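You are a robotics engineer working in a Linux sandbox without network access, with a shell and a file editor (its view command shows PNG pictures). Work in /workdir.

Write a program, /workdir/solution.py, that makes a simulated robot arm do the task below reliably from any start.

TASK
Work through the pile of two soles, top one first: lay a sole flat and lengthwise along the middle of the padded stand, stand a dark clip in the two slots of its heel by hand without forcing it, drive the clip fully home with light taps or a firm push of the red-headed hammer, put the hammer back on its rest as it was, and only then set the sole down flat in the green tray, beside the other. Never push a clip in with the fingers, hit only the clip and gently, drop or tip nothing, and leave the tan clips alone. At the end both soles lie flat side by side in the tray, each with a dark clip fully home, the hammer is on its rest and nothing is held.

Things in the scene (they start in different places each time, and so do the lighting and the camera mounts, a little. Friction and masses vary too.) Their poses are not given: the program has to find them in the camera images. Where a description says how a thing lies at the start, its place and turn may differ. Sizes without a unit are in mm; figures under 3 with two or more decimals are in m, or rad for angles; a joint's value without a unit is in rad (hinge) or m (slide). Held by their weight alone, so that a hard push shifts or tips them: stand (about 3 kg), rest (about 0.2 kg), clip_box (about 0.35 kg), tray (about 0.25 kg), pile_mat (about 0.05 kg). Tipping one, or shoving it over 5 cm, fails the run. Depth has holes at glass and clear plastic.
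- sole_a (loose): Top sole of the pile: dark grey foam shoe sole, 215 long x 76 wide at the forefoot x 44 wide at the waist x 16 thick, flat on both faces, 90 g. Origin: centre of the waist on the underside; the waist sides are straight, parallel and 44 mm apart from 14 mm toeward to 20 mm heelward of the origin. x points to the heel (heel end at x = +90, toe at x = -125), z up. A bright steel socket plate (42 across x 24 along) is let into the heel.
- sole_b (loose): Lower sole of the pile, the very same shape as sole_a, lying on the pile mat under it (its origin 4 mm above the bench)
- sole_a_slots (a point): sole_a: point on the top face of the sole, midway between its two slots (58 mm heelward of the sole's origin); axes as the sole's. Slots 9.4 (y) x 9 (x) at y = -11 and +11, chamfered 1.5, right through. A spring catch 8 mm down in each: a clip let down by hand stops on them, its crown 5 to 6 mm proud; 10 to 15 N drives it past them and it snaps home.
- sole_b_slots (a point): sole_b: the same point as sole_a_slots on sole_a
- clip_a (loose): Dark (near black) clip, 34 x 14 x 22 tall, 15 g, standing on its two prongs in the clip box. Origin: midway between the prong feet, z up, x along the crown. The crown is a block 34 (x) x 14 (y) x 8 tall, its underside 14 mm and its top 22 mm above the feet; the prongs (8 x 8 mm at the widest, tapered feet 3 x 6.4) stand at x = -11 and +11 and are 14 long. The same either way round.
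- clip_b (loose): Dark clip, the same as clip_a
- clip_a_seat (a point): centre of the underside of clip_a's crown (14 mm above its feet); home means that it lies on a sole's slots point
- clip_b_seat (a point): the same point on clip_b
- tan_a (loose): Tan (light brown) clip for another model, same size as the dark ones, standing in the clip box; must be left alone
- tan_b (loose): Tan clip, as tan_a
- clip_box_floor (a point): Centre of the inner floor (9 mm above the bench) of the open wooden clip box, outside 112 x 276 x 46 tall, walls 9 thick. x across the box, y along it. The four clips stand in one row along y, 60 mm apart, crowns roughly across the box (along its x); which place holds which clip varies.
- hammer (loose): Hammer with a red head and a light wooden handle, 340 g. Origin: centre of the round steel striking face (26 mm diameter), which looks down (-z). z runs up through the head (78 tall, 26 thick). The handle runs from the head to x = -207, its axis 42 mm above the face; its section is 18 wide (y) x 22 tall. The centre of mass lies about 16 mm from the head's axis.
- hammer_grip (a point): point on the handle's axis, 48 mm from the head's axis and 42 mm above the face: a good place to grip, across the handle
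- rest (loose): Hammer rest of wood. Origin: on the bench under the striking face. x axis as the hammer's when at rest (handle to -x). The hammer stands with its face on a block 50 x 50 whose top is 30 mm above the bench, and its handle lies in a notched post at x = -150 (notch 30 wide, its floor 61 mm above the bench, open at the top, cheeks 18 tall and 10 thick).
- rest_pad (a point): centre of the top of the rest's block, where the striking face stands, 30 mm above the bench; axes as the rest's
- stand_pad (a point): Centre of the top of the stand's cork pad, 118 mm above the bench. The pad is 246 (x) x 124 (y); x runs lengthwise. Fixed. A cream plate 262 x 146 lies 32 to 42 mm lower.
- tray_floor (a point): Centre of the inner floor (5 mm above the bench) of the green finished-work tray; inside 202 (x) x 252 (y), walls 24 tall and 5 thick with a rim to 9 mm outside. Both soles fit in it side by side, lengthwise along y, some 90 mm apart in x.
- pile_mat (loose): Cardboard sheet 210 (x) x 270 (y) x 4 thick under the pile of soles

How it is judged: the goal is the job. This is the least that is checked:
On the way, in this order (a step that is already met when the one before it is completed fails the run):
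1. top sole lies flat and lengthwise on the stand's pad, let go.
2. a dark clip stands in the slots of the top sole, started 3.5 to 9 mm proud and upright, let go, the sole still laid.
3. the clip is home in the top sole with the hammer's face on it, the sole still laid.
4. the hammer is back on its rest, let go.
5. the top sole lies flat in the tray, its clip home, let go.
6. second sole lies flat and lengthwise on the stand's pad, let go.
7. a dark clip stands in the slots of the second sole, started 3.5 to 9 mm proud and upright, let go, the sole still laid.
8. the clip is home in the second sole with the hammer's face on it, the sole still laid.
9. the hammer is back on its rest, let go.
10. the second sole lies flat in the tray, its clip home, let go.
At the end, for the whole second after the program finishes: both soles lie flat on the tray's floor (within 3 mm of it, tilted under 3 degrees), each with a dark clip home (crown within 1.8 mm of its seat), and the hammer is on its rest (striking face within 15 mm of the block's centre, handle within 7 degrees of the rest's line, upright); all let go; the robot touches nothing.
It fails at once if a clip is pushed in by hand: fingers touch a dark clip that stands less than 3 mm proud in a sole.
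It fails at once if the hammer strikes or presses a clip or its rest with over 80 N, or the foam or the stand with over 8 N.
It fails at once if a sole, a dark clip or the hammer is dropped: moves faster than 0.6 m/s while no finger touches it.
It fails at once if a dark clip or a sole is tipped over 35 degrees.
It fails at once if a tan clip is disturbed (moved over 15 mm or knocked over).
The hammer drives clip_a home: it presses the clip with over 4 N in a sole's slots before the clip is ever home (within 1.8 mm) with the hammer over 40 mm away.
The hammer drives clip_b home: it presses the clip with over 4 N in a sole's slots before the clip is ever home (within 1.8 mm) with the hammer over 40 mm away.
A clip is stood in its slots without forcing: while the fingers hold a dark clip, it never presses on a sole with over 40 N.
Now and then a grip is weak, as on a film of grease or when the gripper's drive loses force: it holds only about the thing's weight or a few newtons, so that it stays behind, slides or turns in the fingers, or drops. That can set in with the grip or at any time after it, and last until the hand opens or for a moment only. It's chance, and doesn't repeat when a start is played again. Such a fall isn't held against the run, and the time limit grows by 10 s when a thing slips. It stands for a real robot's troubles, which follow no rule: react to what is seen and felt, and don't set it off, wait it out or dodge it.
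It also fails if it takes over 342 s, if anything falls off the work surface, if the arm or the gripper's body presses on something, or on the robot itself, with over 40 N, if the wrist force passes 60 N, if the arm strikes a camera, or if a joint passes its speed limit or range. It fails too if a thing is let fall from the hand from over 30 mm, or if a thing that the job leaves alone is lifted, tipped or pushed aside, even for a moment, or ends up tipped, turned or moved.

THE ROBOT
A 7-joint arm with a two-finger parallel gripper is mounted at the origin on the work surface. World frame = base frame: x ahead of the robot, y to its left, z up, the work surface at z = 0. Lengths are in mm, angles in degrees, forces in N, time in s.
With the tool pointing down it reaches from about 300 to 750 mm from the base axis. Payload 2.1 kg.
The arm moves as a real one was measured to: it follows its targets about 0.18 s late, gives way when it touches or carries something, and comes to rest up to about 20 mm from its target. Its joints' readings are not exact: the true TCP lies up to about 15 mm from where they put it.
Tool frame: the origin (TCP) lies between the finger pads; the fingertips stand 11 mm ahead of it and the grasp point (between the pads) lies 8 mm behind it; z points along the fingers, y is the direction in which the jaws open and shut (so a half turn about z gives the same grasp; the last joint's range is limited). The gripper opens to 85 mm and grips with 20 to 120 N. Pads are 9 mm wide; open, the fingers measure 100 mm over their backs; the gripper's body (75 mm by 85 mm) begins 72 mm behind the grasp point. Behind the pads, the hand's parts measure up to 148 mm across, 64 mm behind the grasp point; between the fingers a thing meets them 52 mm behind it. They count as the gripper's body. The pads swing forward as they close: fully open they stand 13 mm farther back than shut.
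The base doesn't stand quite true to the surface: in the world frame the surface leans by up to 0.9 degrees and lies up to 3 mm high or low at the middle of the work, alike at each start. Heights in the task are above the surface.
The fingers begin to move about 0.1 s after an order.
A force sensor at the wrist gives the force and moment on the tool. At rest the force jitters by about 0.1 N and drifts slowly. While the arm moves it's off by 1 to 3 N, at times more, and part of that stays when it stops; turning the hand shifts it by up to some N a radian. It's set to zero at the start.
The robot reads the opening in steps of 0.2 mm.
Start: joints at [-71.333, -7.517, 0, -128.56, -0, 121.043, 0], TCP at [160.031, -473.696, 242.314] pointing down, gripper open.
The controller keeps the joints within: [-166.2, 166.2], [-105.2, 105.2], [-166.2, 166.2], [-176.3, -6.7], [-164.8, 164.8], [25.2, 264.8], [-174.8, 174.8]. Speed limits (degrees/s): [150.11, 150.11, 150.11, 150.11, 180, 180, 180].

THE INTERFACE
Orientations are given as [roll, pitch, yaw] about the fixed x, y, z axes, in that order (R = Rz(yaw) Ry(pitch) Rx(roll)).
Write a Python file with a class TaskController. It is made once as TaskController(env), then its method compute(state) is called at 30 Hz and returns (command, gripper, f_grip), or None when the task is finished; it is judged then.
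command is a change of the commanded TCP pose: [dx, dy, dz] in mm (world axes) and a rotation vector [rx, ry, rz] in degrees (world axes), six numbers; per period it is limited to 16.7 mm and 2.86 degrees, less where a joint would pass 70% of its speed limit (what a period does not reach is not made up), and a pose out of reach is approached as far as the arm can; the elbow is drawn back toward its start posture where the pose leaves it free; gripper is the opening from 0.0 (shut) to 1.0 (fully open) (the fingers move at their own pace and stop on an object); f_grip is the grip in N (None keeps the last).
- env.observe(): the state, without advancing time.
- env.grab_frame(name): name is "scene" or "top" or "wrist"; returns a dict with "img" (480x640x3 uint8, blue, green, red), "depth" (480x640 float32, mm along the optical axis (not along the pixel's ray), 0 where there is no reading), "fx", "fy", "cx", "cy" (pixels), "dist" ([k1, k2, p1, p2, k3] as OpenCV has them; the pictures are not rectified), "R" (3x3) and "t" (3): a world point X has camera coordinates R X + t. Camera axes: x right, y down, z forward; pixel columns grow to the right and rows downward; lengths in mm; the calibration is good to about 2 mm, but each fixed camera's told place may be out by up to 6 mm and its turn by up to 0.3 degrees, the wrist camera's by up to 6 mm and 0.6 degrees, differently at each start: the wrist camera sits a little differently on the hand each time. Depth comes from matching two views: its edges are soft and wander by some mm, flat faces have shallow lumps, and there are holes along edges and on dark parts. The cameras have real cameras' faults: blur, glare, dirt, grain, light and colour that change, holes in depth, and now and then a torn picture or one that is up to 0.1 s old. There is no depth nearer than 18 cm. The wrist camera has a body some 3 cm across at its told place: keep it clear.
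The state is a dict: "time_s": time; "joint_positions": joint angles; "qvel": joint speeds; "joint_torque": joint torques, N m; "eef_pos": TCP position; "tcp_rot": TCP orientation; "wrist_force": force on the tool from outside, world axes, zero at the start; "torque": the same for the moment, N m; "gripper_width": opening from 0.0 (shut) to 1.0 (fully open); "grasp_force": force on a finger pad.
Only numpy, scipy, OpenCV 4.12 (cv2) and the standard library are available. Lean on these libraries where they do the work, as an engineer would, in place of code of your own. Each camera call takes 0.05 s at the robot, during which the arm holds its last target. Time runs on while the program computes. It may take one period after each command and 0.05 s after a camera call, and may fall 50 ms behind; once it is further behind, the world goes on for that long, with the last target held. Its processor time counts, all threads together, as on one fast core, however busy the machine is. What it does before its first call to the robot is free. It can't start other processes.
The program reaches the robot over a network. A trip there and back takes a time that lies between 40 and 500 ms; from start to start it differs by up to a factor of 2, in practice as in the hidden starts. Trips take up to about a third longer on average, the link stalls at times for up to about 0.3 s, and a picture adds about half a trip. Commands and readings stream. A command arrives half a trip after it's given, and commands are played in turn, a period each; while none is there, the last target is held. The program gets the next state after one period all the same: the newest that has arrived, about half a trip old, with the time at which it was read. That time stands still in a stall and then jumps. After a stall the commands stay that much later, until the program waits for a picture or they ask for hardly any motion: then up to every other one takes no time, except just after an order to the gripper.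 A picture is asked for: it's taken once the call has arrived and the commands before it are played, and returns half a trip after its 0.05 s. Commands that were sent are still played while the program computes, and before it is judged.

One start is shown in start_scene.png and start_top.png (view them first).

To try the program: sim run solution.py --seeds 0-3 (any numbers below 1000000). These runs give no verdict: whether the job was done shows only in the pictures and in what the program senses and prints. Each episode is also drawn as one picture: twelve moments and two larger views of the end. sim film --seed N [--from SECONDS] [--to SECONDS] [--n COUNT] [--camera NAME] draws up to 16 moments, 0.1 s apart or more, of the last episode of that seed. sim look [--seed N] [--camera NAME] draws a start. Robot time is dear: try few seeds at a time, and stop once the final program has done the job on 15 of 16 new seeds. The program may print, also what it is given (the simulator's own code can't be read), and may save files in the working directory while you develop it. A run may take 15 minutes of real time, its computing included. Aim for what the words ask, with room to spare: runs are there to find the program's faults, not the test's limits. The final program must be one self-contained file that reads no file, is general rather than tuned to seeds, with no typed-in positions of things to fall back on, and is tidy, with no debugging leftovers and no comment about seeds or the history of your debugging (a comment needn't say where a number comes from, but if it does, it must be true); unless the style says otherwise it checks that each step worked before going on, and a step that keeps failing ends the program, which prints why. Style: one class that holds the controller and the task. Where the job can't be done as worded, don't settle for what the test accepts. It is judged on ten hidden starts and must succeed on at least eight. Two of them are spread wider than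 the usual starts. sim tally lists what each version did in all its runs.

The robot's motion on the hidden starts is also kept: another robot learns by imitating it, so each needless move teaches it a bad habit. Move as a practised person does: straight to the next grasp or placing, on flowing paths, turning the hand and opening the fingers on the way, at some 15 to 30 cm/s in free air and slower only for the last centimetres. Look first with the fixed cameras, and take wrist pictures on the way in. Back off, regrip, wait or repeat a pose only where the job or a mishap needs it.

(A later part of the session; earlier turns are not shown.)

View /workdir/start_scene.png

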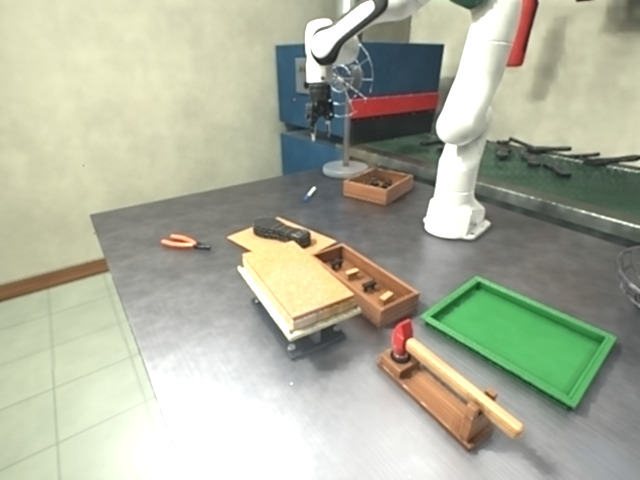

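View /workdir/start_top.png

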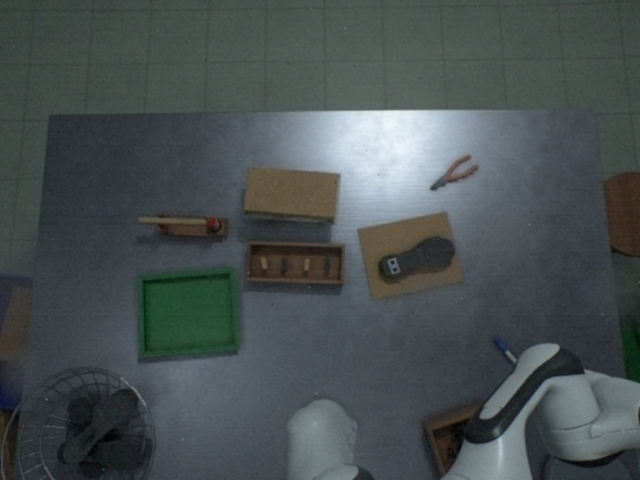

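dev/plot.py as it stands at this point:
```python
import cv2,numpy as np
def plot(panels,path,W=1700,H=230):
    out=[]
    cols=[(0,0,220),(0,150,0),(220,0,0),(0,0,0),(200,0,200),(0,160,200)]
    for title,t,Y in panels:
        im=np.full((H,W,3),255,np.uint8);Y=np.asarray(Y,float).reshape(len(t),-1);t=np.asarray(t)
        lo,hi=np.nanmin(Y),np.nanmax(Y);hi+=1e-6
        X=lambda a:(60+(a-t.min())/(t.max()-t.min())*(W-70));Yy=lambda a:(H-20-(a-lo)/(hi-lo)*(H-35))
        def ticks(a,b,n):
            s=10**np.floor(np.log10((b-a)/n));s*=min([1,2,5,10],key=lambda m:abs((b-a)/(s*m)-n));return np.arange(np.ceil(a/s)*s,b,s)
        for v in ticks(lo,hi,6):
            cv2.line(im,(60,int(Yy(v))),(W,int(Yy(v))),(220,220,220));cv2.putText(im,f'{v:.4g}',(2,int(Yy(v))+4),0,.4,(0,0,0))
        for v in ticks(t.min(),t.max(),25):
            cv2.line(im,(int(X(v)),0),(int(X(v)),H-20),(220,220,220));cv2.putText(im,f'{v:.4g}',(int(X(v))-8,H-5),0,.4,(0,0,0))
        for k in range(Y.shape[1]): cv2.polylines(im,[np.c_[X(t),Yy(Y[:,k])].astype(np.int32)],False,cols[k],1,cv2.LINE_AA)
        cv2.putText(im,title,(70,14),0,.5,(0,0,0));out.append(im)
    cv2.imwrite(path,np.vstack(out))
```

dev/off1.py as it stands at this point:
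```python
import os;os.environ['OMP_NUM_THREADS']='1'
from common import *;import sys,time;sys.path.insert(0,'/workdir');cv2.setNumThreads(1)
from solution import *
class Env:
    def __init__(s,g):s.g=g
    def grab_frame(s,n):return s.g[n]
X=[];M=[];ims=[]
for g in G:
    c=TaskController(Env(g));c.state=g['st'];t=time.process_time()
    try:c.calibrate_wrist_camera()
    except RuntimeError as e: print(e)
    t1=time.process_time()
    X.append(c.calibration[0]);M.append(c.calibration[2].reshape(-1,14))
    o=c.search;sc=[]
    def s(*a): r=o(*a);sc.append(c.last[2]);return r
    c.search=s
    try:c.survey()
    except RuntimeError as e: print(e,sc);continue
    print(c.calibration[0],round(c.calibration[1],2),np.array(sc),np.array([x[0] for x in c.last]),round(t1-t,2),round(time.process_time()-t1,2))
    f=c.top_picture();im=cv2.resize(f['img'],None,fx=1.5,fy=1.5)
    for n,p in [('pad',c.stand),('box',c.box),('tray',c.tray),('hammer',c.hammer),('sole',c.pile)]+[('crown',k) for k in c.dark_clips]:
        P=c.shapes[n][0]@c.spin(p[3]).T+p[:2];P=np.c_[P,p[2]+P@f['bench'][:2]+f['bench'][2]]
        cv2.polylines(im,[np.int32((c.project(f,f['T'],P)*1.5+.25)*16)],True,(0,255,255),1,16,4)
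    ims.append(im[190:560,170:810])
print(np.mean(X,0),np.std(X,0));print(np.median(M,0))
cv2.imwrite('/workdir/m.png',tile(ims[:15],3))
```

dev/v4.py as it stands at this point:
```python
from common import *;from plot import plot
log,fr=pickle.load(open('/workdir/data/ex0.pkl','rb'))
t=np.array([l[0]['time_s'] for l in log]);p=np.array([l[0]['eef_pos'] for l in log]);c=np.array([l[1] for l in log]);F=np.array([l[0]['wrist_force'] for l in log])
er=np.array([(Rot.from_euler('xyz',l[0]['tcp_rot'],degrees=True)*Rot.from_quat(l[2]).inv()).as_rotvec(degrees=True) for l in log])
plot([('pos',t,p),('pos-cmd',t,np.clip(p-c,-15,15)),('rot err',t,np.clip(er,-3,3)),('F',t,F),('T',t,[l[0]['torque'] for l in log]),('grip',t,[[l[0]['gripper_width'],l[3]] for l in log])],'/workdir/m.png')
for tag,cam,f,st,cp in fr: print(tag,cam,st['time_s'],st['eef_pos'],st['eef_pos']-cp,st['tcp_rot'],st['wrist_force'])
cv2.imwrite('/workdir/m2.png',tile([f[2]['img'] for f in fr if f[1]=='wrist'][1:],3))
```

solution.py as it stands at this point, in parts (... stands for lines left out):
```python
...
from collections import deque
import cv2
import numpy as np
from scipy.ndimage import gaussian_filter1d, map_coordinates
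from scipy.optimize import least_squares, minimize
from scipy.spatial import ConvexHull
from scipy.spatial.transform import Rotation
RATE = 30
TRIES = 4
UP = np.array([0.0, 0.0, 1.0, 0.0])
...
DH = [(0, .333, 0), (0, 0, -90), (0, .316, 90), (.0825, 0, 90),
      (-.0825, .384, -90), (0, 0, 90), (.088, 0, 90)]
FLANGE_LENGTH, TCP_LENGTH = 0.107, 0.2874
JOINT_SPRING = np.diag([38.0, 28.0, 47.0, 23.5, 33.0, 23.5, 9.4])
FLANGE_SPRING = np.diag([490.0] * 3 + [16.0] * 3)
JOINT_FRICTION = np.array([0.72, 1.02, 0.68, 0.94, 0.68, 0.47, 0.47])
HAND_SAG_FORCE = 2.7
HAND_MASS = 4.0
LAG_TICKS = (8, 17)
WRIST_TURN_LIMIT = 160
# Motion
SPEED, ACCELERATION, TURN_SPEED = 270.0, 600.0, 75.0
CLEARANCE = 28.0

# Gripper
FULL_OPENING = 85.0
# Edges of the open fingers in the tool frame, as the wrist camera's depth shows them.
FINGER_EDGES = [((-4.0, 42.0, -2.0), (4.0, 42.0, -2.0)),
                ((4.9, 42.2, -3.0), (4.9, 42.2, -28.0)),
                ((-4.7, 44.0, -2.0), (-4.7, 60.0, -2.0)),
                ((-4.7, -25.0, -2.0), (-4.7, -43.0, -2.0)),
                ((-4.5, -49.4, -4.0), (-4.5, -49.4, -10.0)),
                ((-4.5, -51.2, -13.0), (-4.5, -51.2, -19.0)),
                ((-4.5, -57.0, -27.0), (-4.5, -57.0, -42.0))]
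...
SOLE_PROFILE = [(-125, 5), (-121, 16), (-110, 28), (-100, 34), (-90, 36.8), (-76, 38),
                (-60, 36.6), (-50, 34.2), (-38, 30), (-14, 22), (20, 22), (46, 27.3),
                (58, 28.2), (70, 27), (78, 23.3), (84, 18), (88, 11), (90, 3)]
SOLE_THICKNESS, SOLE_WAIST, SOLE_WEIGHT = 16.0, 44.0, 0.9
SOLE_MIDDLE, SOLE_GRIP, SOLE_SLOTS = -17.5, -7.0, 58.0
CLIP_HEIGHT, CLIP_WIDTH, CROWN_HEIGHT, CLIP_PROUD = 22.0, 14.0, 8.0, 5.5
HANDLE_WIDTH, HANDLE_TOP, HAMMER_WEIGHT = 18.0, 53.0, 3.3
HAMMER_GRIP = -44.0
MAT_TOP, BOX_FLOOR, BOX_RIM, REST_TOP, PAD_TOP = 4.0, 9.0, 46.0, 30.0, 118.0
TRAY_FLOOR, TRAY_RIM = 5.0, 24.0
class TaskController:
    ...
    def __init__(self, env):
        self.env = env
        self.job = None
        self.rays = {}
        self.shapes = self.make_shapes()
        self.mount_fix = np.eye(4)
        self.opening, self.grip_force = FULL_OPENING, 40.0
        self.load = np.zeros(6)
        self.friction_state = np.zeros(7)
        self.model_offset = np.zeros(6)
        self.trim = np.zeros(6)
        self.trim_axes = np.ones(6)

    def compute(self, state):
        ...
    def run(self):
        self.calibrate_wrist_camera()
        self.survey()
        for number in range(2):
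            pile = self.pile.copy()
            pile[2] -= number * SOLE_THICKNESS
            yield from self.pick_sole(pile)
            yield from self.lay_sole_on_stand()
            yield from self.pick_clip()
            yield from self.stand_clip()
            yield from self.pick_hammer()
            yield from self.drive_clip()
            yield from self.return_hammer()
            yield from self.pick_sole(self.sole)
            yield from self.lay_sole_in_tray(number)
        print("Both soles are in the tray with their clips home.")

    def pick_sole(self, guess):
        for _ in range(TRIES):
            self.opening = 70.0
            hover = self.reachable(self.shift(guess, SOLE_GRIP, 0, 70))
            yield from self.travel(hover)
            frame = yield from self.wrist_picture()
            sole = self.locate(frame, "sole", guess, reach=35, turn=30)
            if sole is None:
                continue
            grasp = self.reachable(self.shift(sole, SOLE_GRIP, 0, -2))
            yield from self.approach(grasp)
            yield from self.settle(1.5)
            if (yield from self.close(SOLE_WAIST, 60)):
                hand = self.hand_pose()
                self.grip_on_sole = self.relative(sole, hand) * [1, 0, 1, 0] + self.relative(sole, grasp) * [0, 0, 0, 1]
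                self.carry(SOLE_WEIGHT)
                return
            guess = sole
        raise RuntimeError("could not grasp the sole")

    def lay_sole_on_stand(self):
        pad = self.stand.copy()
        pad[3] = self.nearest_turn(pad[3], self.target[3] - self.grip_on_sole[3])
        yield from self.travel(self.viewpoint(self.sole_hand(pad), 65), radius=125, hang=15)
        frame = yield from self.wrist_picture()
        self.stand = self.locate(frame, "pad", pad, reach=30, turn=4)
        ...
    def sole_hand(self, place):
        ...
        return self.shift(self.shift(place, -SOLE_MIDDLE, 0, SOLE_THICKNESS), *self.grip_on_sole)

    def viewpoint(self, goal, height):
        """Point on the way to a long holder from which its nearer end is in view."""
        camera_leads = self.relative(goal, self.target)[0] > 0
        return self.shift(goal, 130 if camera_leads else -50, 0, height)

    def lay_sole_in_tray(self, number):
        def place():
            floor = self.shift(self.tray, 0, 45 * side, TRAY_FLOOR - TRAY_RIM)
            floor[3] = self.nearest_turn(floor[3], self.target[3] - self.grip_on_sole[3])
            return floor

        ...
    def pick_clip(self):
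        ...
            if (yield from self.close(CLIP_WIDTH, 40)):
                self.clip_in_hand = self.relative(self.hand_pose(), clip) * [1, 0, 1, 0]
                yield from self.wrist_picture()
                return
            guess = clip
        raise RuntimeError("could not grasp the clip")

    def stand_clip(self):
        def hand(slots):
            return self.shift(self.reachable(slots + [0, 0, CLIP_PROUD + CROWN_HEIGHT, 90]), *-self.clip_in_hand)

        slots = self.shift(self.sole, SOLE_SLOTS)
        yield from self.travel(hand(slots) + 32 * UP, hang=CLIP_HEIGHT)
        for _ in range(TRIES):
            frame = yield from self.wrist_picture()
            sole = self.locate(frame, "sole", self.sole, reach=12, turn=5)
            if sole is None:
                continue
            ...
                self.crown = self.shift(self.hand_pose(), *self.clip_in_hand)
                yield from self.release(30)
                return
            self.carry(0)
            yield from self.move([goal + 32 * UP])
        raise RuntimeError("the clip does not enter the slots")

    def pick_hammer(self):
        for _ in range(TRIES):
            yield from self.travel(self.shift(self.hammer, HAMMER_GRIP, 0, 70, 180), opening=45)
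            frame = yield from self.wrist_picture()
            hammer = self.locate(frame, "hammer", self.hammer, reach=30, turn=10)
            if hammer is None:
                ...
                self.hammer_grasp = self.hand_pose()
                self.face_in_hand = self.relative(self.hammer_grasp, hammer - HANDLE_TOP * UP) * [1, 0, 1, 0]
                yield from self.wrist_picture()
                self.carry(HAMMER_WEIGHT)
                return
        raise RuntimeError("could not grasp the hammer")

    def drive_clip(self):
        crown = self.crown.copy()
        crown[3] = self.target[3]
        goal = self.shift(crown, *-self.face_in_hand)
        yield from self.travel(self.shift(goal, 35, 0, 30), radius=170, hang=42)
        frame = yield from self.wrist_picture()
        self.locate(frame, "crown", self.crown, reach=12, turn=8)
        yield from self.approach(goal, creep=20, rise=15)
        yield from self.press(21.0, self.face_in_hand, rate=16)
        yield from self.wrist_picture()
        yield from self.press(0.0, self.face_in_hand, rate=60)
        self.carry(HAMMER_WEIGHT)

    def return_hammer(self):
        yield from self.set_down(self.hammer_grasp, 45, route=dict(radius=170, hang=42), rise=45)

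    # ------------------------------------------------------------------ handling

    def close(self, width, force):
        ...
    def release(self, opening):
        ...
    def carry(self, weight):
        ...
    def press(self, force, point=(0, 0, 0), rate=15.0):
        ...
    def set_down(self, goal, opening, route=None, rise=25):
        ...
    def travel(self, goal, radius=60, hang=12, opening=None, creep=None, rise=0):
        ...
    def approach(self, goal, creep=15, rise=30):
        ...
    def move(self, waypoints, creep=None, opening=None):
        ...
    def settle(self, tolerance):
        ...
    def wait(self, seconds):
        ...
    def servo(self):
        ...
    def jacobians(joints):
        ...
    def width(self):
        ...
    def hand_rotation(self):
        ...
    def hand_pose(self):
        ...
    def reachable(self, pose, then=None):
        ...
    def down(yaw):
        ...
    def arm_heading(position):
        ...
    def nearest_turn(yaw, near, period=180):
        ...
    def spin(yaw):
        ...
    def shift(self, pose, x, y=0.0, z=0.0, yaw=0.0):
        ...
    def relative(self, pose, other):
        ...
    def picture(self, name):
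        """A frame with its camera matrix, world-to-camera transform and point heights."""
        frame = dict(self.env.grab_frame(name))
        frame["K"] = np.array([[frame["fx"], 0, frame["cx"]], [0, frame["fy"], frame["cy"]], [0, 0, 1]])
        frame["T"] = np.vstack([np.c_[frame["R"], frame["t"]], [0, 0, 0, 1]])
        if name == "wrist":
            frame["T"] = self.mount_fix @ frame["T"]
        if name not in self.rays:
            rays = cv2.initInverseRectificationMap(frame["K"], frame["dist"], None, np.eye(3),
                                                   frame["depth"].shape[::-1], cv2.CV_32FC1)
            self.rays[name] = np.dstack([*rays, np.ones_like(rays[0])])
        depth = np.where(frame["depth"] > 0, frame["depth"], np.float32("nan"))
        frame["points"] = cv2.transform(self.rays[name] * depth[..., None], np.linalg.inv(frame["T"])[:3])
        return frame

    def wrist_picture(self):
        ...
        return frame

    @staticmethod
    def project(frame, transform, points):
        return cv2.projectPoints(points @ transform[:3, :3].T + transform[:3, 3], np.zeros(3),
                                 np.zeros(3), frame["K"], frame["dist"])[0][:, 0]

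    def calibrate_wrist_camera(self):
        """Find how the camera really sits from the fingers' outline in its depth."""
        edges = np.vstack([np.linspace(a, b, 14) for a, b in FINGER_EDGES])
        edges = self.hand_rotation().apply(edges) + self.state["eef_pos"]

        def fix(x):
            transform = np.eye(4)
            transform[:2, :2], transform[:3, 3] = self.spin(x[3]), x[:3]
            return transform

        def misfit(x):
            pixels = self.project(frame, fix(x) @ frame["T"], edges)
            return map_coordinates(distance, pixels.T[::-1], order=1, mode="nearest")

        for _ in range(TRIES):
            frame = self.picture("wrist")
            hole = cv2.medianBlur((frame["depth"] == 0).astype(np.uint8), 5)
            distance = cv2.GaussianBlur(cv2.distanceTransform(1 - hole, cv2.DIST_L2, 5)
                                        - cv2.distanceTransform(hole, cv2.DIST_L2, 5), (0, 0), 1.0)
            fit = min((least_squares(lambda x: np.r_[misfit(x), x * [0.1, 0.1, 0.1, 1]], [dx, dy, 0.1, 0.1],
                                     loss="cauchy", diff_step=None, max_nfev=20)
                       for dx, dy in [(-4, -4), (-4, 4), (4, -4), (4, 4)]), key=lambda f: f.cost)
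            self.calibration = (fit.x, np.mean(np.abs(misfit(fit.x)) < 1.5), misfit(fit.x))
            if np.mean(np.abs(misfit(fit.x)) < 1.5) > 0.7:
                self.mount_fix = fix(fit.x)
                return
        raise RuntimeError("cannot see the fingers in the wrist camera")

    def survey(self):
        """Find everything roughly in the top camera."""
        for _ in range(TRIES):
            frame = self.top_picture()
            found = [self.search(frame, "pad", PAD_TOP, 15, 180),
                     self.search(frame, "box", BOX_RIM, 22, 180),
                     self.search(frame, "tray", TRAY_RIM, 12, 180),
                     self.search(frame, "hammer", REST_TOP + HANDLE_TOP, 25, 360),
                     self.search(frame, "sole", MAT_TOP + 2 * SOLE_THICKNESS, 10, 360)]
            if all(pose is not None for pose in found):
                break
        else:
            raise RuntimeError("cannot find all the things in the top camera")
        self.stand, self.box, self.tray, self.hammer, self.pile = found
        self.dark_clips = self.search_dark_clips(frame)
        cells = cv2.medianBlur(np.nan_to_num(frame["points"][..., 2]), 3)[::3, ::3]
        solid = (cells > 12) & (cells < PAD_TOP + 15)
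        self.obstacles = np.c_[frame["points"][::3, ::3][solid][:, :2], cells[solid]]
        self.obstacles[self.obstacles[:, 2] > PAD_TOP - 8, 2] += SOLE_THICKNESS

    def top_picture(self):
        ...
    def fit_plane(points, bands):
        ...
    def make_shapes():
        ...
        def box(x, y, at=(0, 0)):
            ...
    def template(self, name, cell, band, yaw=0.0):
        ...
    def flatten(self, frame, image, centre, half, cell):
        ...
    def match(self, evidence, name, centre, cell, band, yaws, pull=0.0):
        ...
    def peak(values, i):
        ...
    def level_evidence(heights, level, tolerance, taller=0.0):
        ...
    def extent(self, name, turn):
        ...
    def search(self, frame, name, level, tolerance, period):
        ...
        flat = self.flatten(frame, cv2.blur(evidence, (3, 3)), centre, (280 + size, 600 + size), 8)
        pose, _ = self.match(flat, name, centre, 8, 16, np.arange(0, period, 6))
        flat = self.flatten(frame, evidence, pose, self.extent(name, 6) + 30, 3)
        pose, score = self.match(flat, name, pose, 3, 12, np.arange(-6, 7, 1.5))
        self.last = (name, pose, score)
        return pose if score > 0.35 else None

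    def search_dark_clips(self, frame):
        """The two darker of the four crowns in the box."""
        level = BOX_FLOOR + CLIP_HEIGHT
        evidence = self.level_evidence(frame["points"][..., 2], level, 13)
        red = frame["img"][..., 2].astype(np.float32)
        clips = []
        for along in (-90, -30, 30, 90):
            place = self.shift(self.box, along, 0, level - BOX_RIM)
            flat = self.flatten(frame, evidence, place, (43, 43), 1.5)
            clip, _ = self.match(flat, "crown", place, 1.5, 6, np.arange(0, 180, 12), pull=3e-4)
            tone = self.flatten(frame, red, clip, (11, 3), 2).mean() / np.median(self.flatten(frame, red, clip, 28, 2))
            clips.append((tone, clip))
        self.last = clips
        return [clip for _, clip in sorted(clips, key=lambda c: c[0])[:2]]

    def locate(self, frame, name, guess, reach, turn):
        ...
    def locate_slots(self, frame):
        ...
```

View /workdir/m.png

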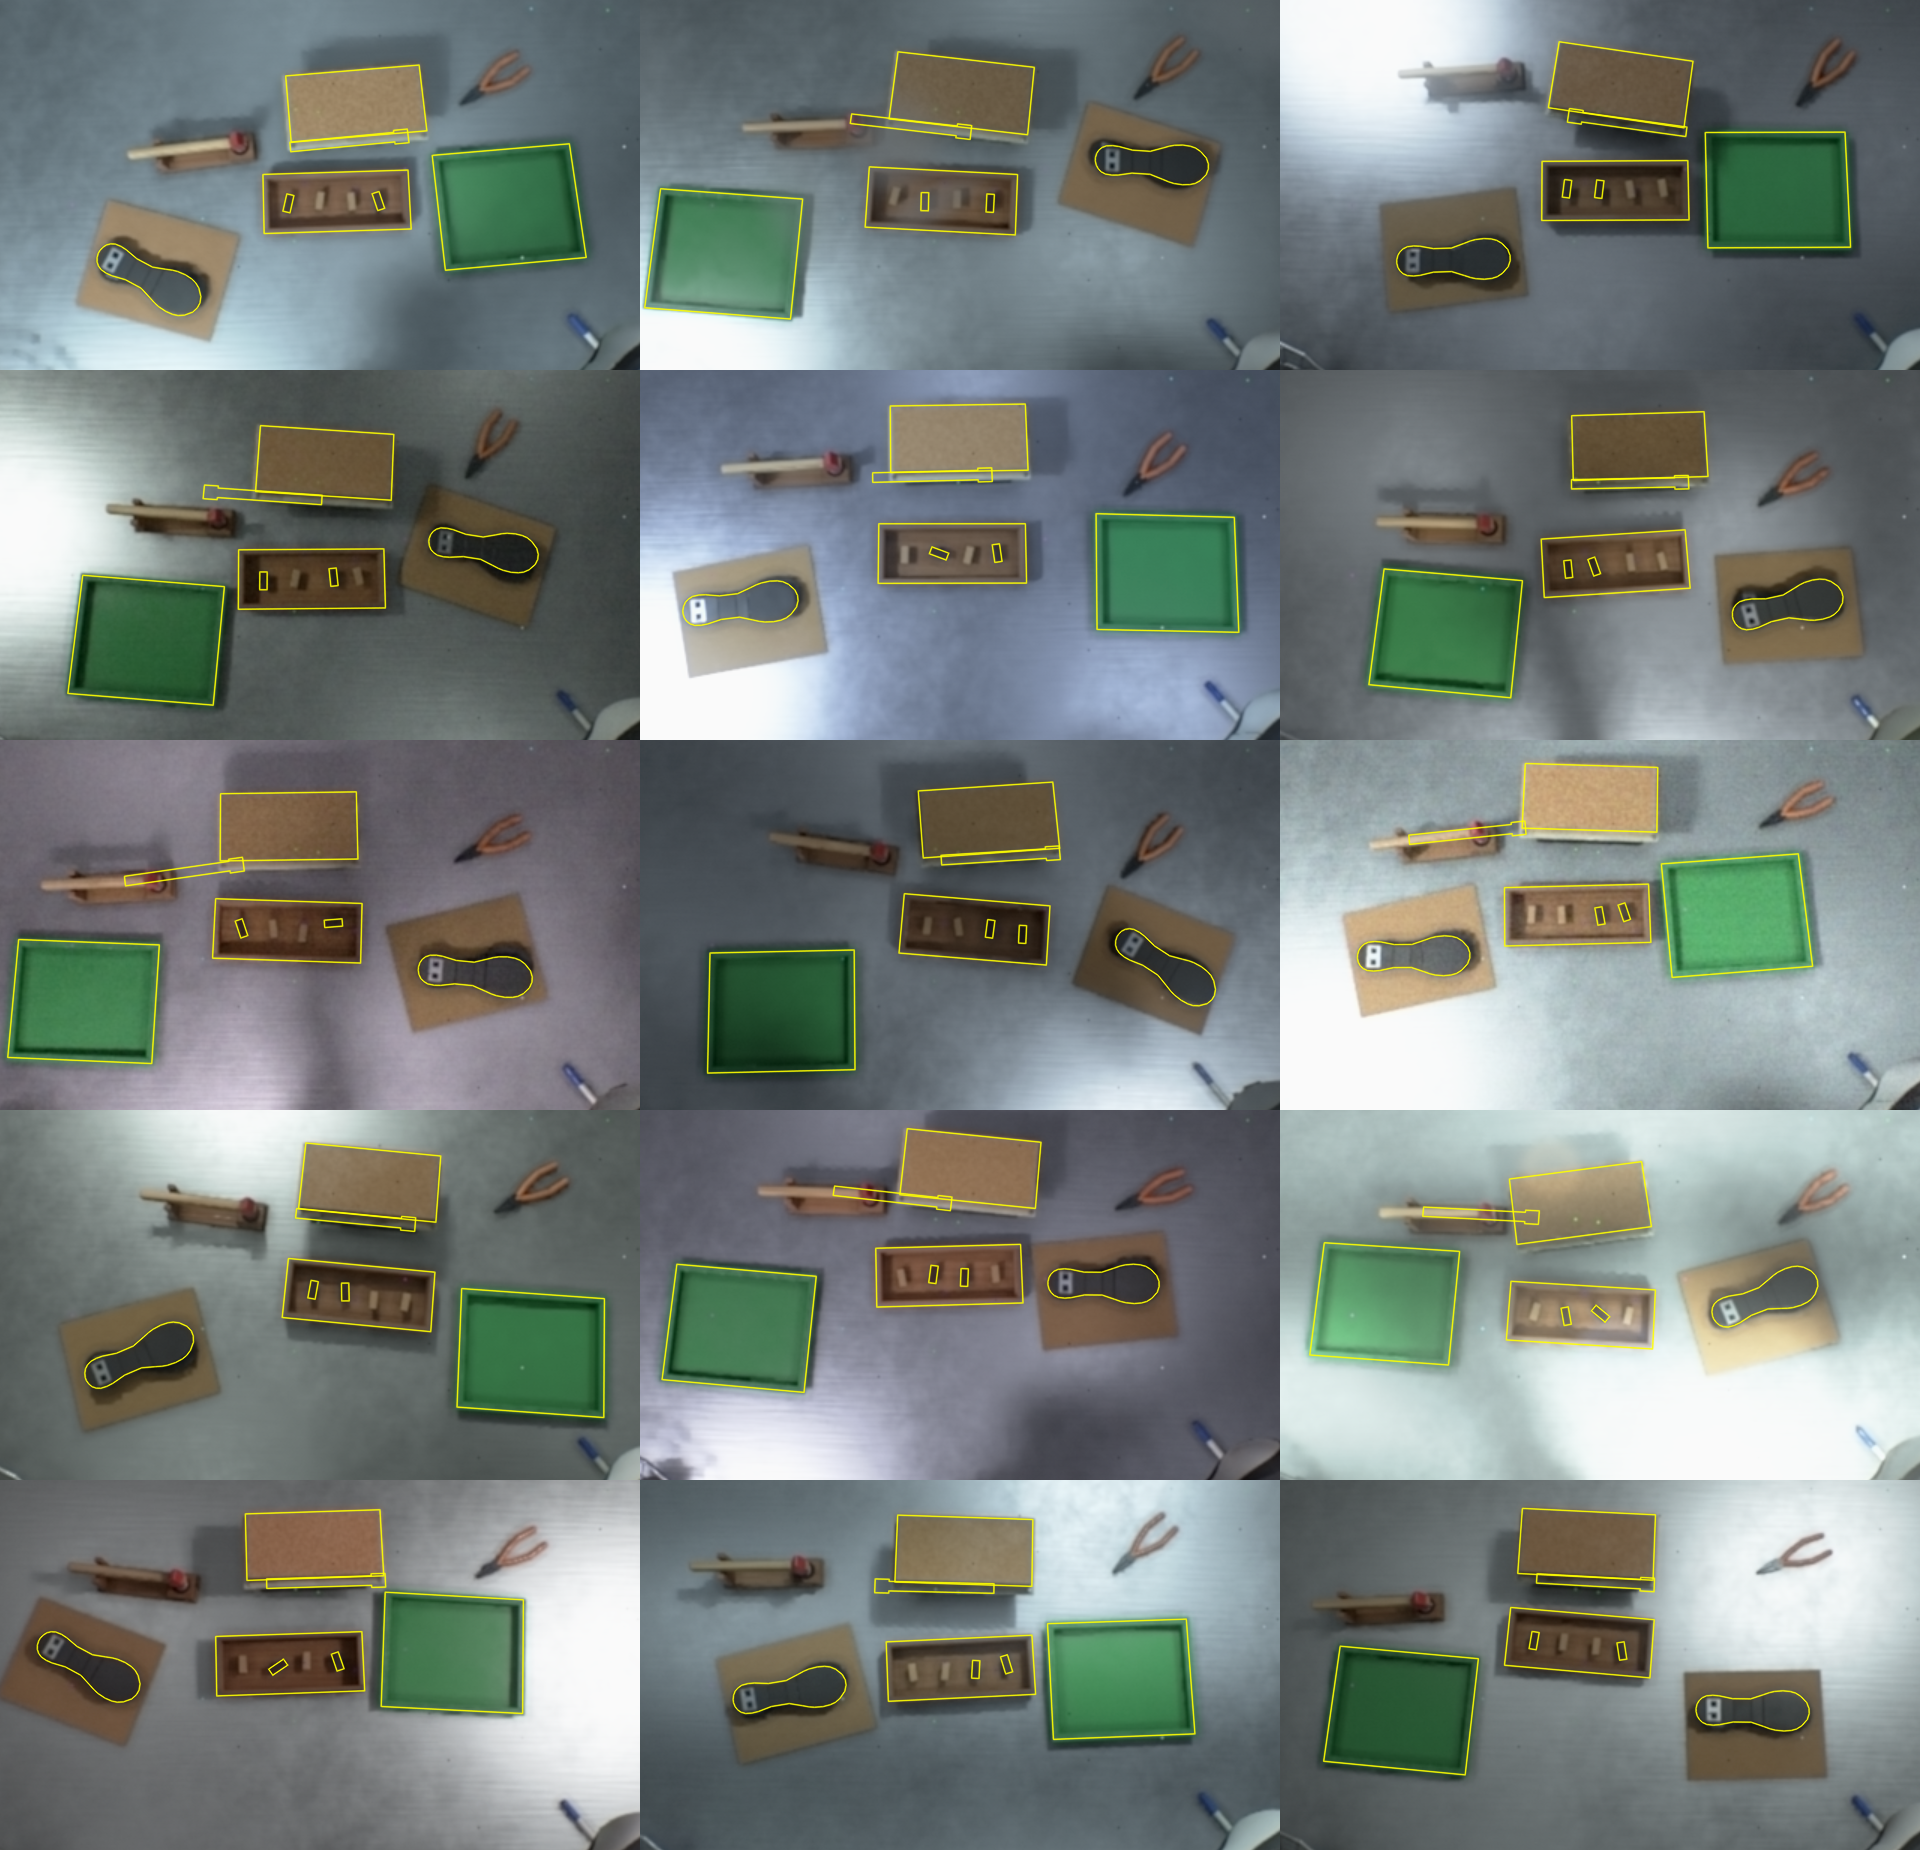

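```bash
cd /workdir; python3 - <<'E'
import re
s=open('solution.py').read()
a=s.index('FINGER_EDGES = ');b=s.index('# Things')
s=s[:a]+'''FINGER_EDGES = [((-3.3, 41.7, -5.0), (4.7, 41.7, -5.0)),
                ((5.5, 41.9, -6.0), (5.5, 41.9, -31.0)),
                ((-4.0, 44.0, -5.0), (-4.0, 60.0, -5.0)),
                ((-4.0, -25.0, -5.0), (-4.0, -43.0, -5.0)),
                ((-3.8, -49.8, -8.0), (-3.8, -49.8, -13.0)),
                ((-3.8, -51.6, -17.0), (-3.8, -51.6, -22.0)),
                ((-3.8, -57.4, -30.0), (-3.8, -57.4, -45.0))]

'''+s[b:]
a=s.index('    def calibrate_wrist_camera');b=s.index('    def survey')
s=s[:a]+'''    def calibrate_wrist_camera(self, hole):
        """Find how the camera really sits from the hole that the open fingers make in its depth."""
        def fix(x):
            transform = np.eye(4)
            transform[:2, :2], transform[:3, 3] = self.spin(x[3]), x[:3]
            return transform

        def pixels(x):
            return self.project(self.first_frame, fix(x) @ self.mount, edges).T[::-1]

        def misfit(where):
            return map_coordinates(distance, where, order=1, mode="nearest")

        edges = np.vstack([np.linspace(a, b, 14) for a, b in FINGER_EDGES])
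        hole = cv2.medianBlur(hole.astype(np.uint8), 5)
        distance = cv2.GaussianBlur(cv2.distanceTransform(1 - hole, cv2.DIST_L2, 5)
                                    - cv2.distanceTransform(hole, cv2.DIST_L2, 5), (0, 0), 1.0)
        shifts = np.mgrid[-32:33:2, -32:33:2].reshape(2, -1)
        cost = np.minimum(np.abs(misfit(pixels(np.zeros(4))[..., None] + shifts[:, None])), 8).sum(axis=0)
        down, right = shifts[:, cost.argmin()] * (edges @ self.mount[2, :3] + self.mount[2, 3]).mean() / self.first_frame["fx"]
        fit = least_squares(lambda x: np.r_[misfit(pixels(x)), x * [0.1, 0.1, 0.1, 1]],
                            [right, down, 0, 0], loss="cauchy", max_nfev=25)
        self.calibration = (fit.x, np.mean(np.abs(fit.fun) < 1.5), fit.fun[:-4])
        self.calibrated = np.mean(np.abs(fit.fun) < 1.5) > 0.6
        if self.calibrated:
            self.mount_fix = fix(fit.x)

'''+s[b:]
s=s.replace('''        self.calibrate_wrist_camera()
        self.survey()
''','''        self.survey()
        self.first_frame = self.picture("wrist")
        hand = np.vstack([np.c_[self.hand_rotation().as_matrix(), self.state["eef_pos"]], [0, 0, 0, 1]])
        self.mount = self.first_frame["T"] @ hand
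''')
s=s.replace('''        if name == "wrist":
            frame["T"] = self.mount_fix''','''        if name == "wrist":
            if self.first_frame and not self.calibrated:
                self.calibrate_wrist_camera((frame["depth"] == 0) & (self.first_frame["depth"] == 0))
            frame["T"] = self.mount_fix''')
s=s.replace('''        self.mount_fix = np.eye(4)
''','''        self.first_frame, self.calibrated, self.mount_fix = None, False, np.eye(4)
''')
s=s.replace('''            self.opening = 70.0
            hover = self.reachable(self.shift(guess, SOLE_GRIP, 0, 70))
            yield from self.travel(hover)
''','''            hover = self.reachable(self.shift(guess, SOLE_GRIP, 0, 70))
            yield from self.travel(hover, opening=70 if self.calibrated else FULL_OPENING)
''').replace('''            if sole is None:
                continue
            grasp =''','''            if sole is None or not self.calibrated:
                continue
            self.opening = 70
            grasp =''')
s=s.replace('''            found = [self.search(frame, "pad", PAD_TOP, 15, 180),
''','''            stand = self.search(frame, "pad", PAD_TOP, 15, 180)
            if stand is None:
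                continue
            found = [stand,
''').replace('''self.search(frame, "hammer", REST_TOP + HANDLE_TOP, 25, 360),''','''self.search_hammer(frame, stand),''')
s=s.replace('''    def search_dark_clips(''','''    def within(self, frame, pose, half):
        """Which pixels show a point over a rectangle about a pose."""
        local = (frame["points"][..., :2] - pose[:2].astype(np.float32)) @ self.spin(pose[3]).astype(np.float32)
        return (np.abs(local[..., 0]) < half[0]) & (np.abs(local[..., 1]) < half[1])

    def search_hammer(self, frame, stand):
        """The hammer is the long high thing beside the stand; its head is the red end."""
        points = frame["points"]
        high = (points[..., 2] > 60) & (points[..., 2] < PAD_TOP) & (points[..., 0] > 200)
        high &= ~self.within(frame, stand, (143, 85))
        _, labels, stats, _ = cv2.connectedComponentsWithStats(cv2.dilate(high.astype(np.uint8), None))
        for label in 1 + np.argsort(-stats[1:, cv2.CC_STAT_AREA])[:4]:
            blob = high & (labels == label)
            if blob.sum() < 100:
                break
            line = cv2.fitLine(points[blob][:, :2], cv2.DIST_HUBER, 0, 0.01, 0.01).ravel()
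            along = (points[blob][:, :2] - line[2:]) @ line[:2]
            colour = frame["img"][blob].astype(float) + 1
            redness = colour[:, 2] / colour[:, 1]
            head = np.median(along[redness > np.percentile(redness, 93)])
            self.last = ("hammer", head, np.ptp(along) / 200)
            if 160 < np.ptp(along) < 270 and abs(head) > 55:
                return np.r_[line[2:] + head * line[:2], REST_TOP + HANDLE_TOP, self.arm_heading(head * line[:2])]
        return None

    def search_dark_clips(''')
s=s.replace('''        red = frame["img"]''','''        evidence *= self.within(frame, self.box, (120, 39))
        red = frame["img"]''')
open('solution.py','w').write(s)
s=open('dev/off1.py').read()
s=s.replace('''    try:c.calibrate_wrist_camera()
    except RuntimeError as e: print(e)''','''    c.first_frame=c.picture('wrist');c.mount=c.first_frame['T']@np.vstack([np.c_[c.hand_rotation().as_matrix(), c.state["eef_pos"]], [0, 0, 0, 1]]);c.picture('wrist')''').replace('ims[:15]','ims[5:]')
open('dev/off1.py','w').write(s)
E
cd dev; python3 off1.py
cat > harness.py <<'E'

import pickle as _pk, time as _tm
_Base = TaskController
class TaskController(_Base):
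    def __init__(s, env):
        super().__init__(env); s._log=[]; s._fr=[]; s._ev=[]; s._tag='start'; s._name=None
        for n in ('pick_sole','lay_sole_on_stand','pick_clip','stand_clip','pick_hammer','drive_clip','return_hammer','lay_sole_in_tray'):
            if hasattr(s,n): s._wrap(n)
    def _wrap(s,n):
        o=getattr(s,n)
        def w(*a,**k):
            s._tag=n; s._say('==',n); r=yield from o(*a,**k); return r
        setattr(s,n,w)
    def _say(s,*a):
        with np.printoptions(precision=2,suppress=True,linewidth=200,legacy='1.25'):
            s._ev.append(f"{s.state['time_s']:6.1f} "+' '.join(f'{x:.2f}' if isinstance(x,(float,np.floating)) else str(x) for x in a))
    def picture(s,name):
        f=super().picture(name)
        s._fr.append(dict(tag=s._tag,name=name,t=s.state['time_s'],f={k:v for k,v in f.items() if k!='points'},calls=[],target=s.target.copy(),st=s.env.observe()))
        return f
    def locate(s,frame,name,guess,*a,**k):
        s.last=(None,);t=_tm.process_time();r=super().locate(frame,name,guess,*a,**k)
        s._fr[-1]['calls'].append((name,guess.copy(),a,k,r));s._say('locate',name,'->',r,'rel',None if r is None else s.relative(guess,r),*s.last[2:]);return r
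    def locate_slots(s,frame,*a):
        r=super().locate_slots(frame,*a);s._fr[-1]['calls'].append(('plate',s.sole.copy(),a,{},r));s._say(*s.last);return r
    def close(s,*a):
        r=yield from super().close(*a);s._say('close',r,s.width(),s.state['grasp_force'],'err',s.hand_pose()-s.target);return r
    def press(s,*a,**k):
        r=yield from super().press(*a,**k);s._say('press',a[0],'err',s.hand_pose()-s.target,'F',s.state['wrist_force']);return r
    def compute(s,st):
        try: r=super().compute(st)
        except Exception:
            import traceback;print(traceback.format_exc());r=None
        s._log.append((st,s.target.copy(),s.sent[0].copy(),s.opening,s.trim.copy(),s._tag))
        if r is None or st['time_s']>335:
            if hasattr(s,'calibration'): s._say('calib',*s.calibration[:2])
            for n in ('top','scene'): s.picture(n)
            name=f"{_tm.time():.2f}"[5:]
            _pk.dump(dict(log=s._log,fr=s._fr,ev=s._ev),open(f'/workdir/data/r{name}.pkl','wb'));print('saved',name);return None
        return r
E
cat > go.sh <<'E'
#!/bin/bash
# usage: go.sh seeds
cd /workdir; cat solution.py dev/harness.py > dev/rec.py; sim run dev/rec.py --seeds $1 | tee dev/out.txt
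python3 - <<'P'
import re,os
t=open('/workdir/dev/out.txt').read()
for m in re.finditer(r'seed (\d+):(?:(?!\nseed \d+:).)*?saved ([\d.]+)',t,re.S): os.replace(f'/workdir/data/r{m[2]}.pkl',f'/workdir/data/s{m[1]}.pkl')
P
E
chmod +x go.sh
cat > show.py <<'E'
import sys,pickle,cv2,numpy as np;sys.path.insert(0,'/workdir')
from plot import plot
from solution import TaskController as T
def tile(ims,n):
    ims=list(ims)
    while len(ims)%n: ims.append(np.zeros_like(ims[0]))
    return np.vstack([np.hstack(ims[i:i+n]) for i in range(0,len(ims),n)])
d=pickle.load(open(f'/workdir/data/s{sys.argv[1]}.pkl','rb'));a,b=(map(float,sys.argv[2:4]) if len(sys.argv)>2 else (0,999))
print('\n'.join(e for e in d['ev'] if a<=float(e[:6])<=b))
c=T(None);ims=[]
for r in d['fr']:
    if not a<=r['t']<=b: continue
    f=r['f'];im=f['img'].copy()
    for n,g,_,_,p in r['calls']:
        if p is None: continue
        for P in c.shapes[n]:
            P=P@c.spin(p[3]).T+p[:2];P=np.c_[P,np.full(len(P),p[2])];cv2.polylines(im,[np.int32(c.project(f,f['T'],P)*16)],True,(255,0,255),1,16,4)
    cv2.putText(im,f"{r['t']:.1f} {r['tag']}",(5,20),0,.7,(0,0,255),2);ims.append(im)
n=3 if len(ims)<=12 else 4 if len(ims)<=20 else 5
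if ims: m=tile(ims,n);cv2.imwrite('/workdir/m2.png',cv2.resize(m,None,fx=3/n,fy=3/n,interpolation=3))
L=[l for l in d['log'] if a<=l[0]['time_s']<=b];t=np.array([l[0]['time_s'] for l in L]);p=np.array([l[0]['eef_pos'] for l in L]);tg=np.array([l[1][:3] for l in L])
v=np.linalg.norm(np.diff(p,axis=0,prepend=p[:1]),axis=1);v=np.convolve(v,np.ones(5)/5,'same')*30
plot([('z',t,np.c_[p[:,2],tg[:,2]]),('speed',t,np.clip(v,0,400)),('pos-target',t,np.clip(p-tg[np.maximum(np.arange(len(t))-11,0)],-8,8)),('F',t,[l[0]['wrist_force'] for l in L]),('T',t,[l[0]['torque'] for l in L]),('grip',t,[[l[0]['gripper_width']*85,l[3],l[0]['grasp_force']] for l in L])],'/workdir/m.png')
E
```

View /workdir/m.png

```text
[-3.72  1.38  0.77 -0.08] 1.0 [0.91 0.84 0.69 0.91] [0.7  1.29 1.3  0.73] 0.24 0.55
[ 1.92  2.3  -0.55 -0.3 ] 1.0 [0.9  0.85 0.69 0.89] [0.57 1.14 0.88 1.33] 0.21 0.49
[ 0.47 -0.81 -2.11 -0.09] 1.0 [0.89 0.84 0.7  0.88] [1.57 1.45 0.68 0.92] 0.12 0.47
[1.45 2.82 3.   0.31] 1.0 [0.92 0.84 0.71 0.85] [1.4  0.55 1.28 0.98] 0.14 0.47
[ 2.07 -5.91  1.57  0.29] 0.98 [0.86 0.79 0.7  0.9 ] [0.58 1.37 0.58 1.44] 0.12 0.5
[ 0.22 -3.6   4.96 -0.31] 1.0 [0.89 0.84 0.69 0.88] [1.35 1.32 0.62 0.59] 0.15 0.51
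[ 2.11  0.06 -3.43 -0.12] 1.0 [0.89 0.84 0.7  0.91] [0.65 1.32 1.29 0.56] 0.13 0.49
[-1.33  0.58  0.35  0.47] 1.0 [0.89 0.84 0.72 0.89] [0.59 0.58 1.47 1.45] 0.1 0.5
[ 2.9  -0.9  -0.65  0.09] 1.0 [0.88 0.83 0.71 0.9 ] [0.66 0.61 1.27 1.42] 0.12 0.5
[-1.33 -0.44 -0.34 -0.24] 0.99 [0.89 0.79 0.74 0.89] [1.45 1.42 0.71 0.73] 0.12 0.48
[-4.33  0.6   0.73 -0.27] 0.73 [0.88 0.8  0.71 0.85] [1.3  0.58 0.54 1.32] 0.13 0.47
[ 1.48  1.99 -0.15  0.28] 0.67 [0.88 0.84 0.68 0.9 ] [1.22 0.7  0.73 1.2 ] 0.1 0.51
[ 0.39 -1.73 -0.46  0.03] 0.73 [0.87 0.85 0.71 0.88] [0.96 1.38 0.61 1.38] 0.13 0.51
[ 3.64 -0.49 -1.34  0.27] 1.0 [0.89 0.85 0.71 0.88] [1.33 0.56 0.58 1.43] 0.12 0.51
[ 1.63  1.32  0.37 -0.09] 1.0 [0.92 0.83 0.7  0.89] [0.8  0.64 1.32 1.41] 0.1 0.48
[-4.99 -0.81 -3.2   0.09] 0.97 [0.89 0.78 0.67 0.9 ] [0.66 1.3  1.26 0.66] 0.12 0.48
[-0.2  -3.45 -3.78  0.47] 1.0 [0.91 0.84 0.7  0.89] [0.6  1.42 0.56 1.48] 0.11 0.52
[-0.36  2.81 -1.47  0.29] 0.92 [0.9  0.8  0.68 0.88] [0.83 1.18 1.19 0.61] 0.11 0.48
[ 1.56  3.18 -2.25  0.44] 1.0 [0.87 0.81 0.74 0.87] [0.64 0.65 1.31 1.33] 0.13 0.47
[-2.39  0.2   1.22  0.52] 0.97 [0.91 0.84 0.64 0.89] [1.31 0.53 1.2  0.58] 0.12 0.48
[ 0.06 -0.04 -0.34  0.1 ] [2.35 2.29 2.09 0.27]
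[[-0.12 -0.53 -0.32 -0.46 -0.54 -0.67 -0.54 -0.41 -0.64 -0.71 -0.55 -0.33 -0.18  0.05]
 [ 0.14  0.28  0.34  0.26  0.38  0.3   0.44  0.36  0.32  0.32  0.36  0.39  0.55  0.39]
 [ 0.23  0.23  0.24  0.22  0.19  0.17  0.18  0.19  0.19  0.17  0.17  0.18  0.16  0.13]
 [ 0.04  0.08  0.06  0.05  0.01  0.01  0.   -0.02 -0.06 -0.05 -0.03 -0.05 -0.06 -0.34]
 [ 0.14  0.04 -0.02  0.01  0.02  0.01 -0.04 -0.1   0.02  0.01 -0.03 -0.22 -0.46 -0.63]
 [ 0.19  0.07  0.01 -0.08 -0.15 -0.19 -0.19 -0.19 -0.27 -0.16 -0.13 -0.09 -0.12 -0.22]
 [ 0.3   0.02  0.1   0.16  0.3   0.36  0.08  0.03  0.4   0.44  0.09  0.21  0.08 -0.02]]
```

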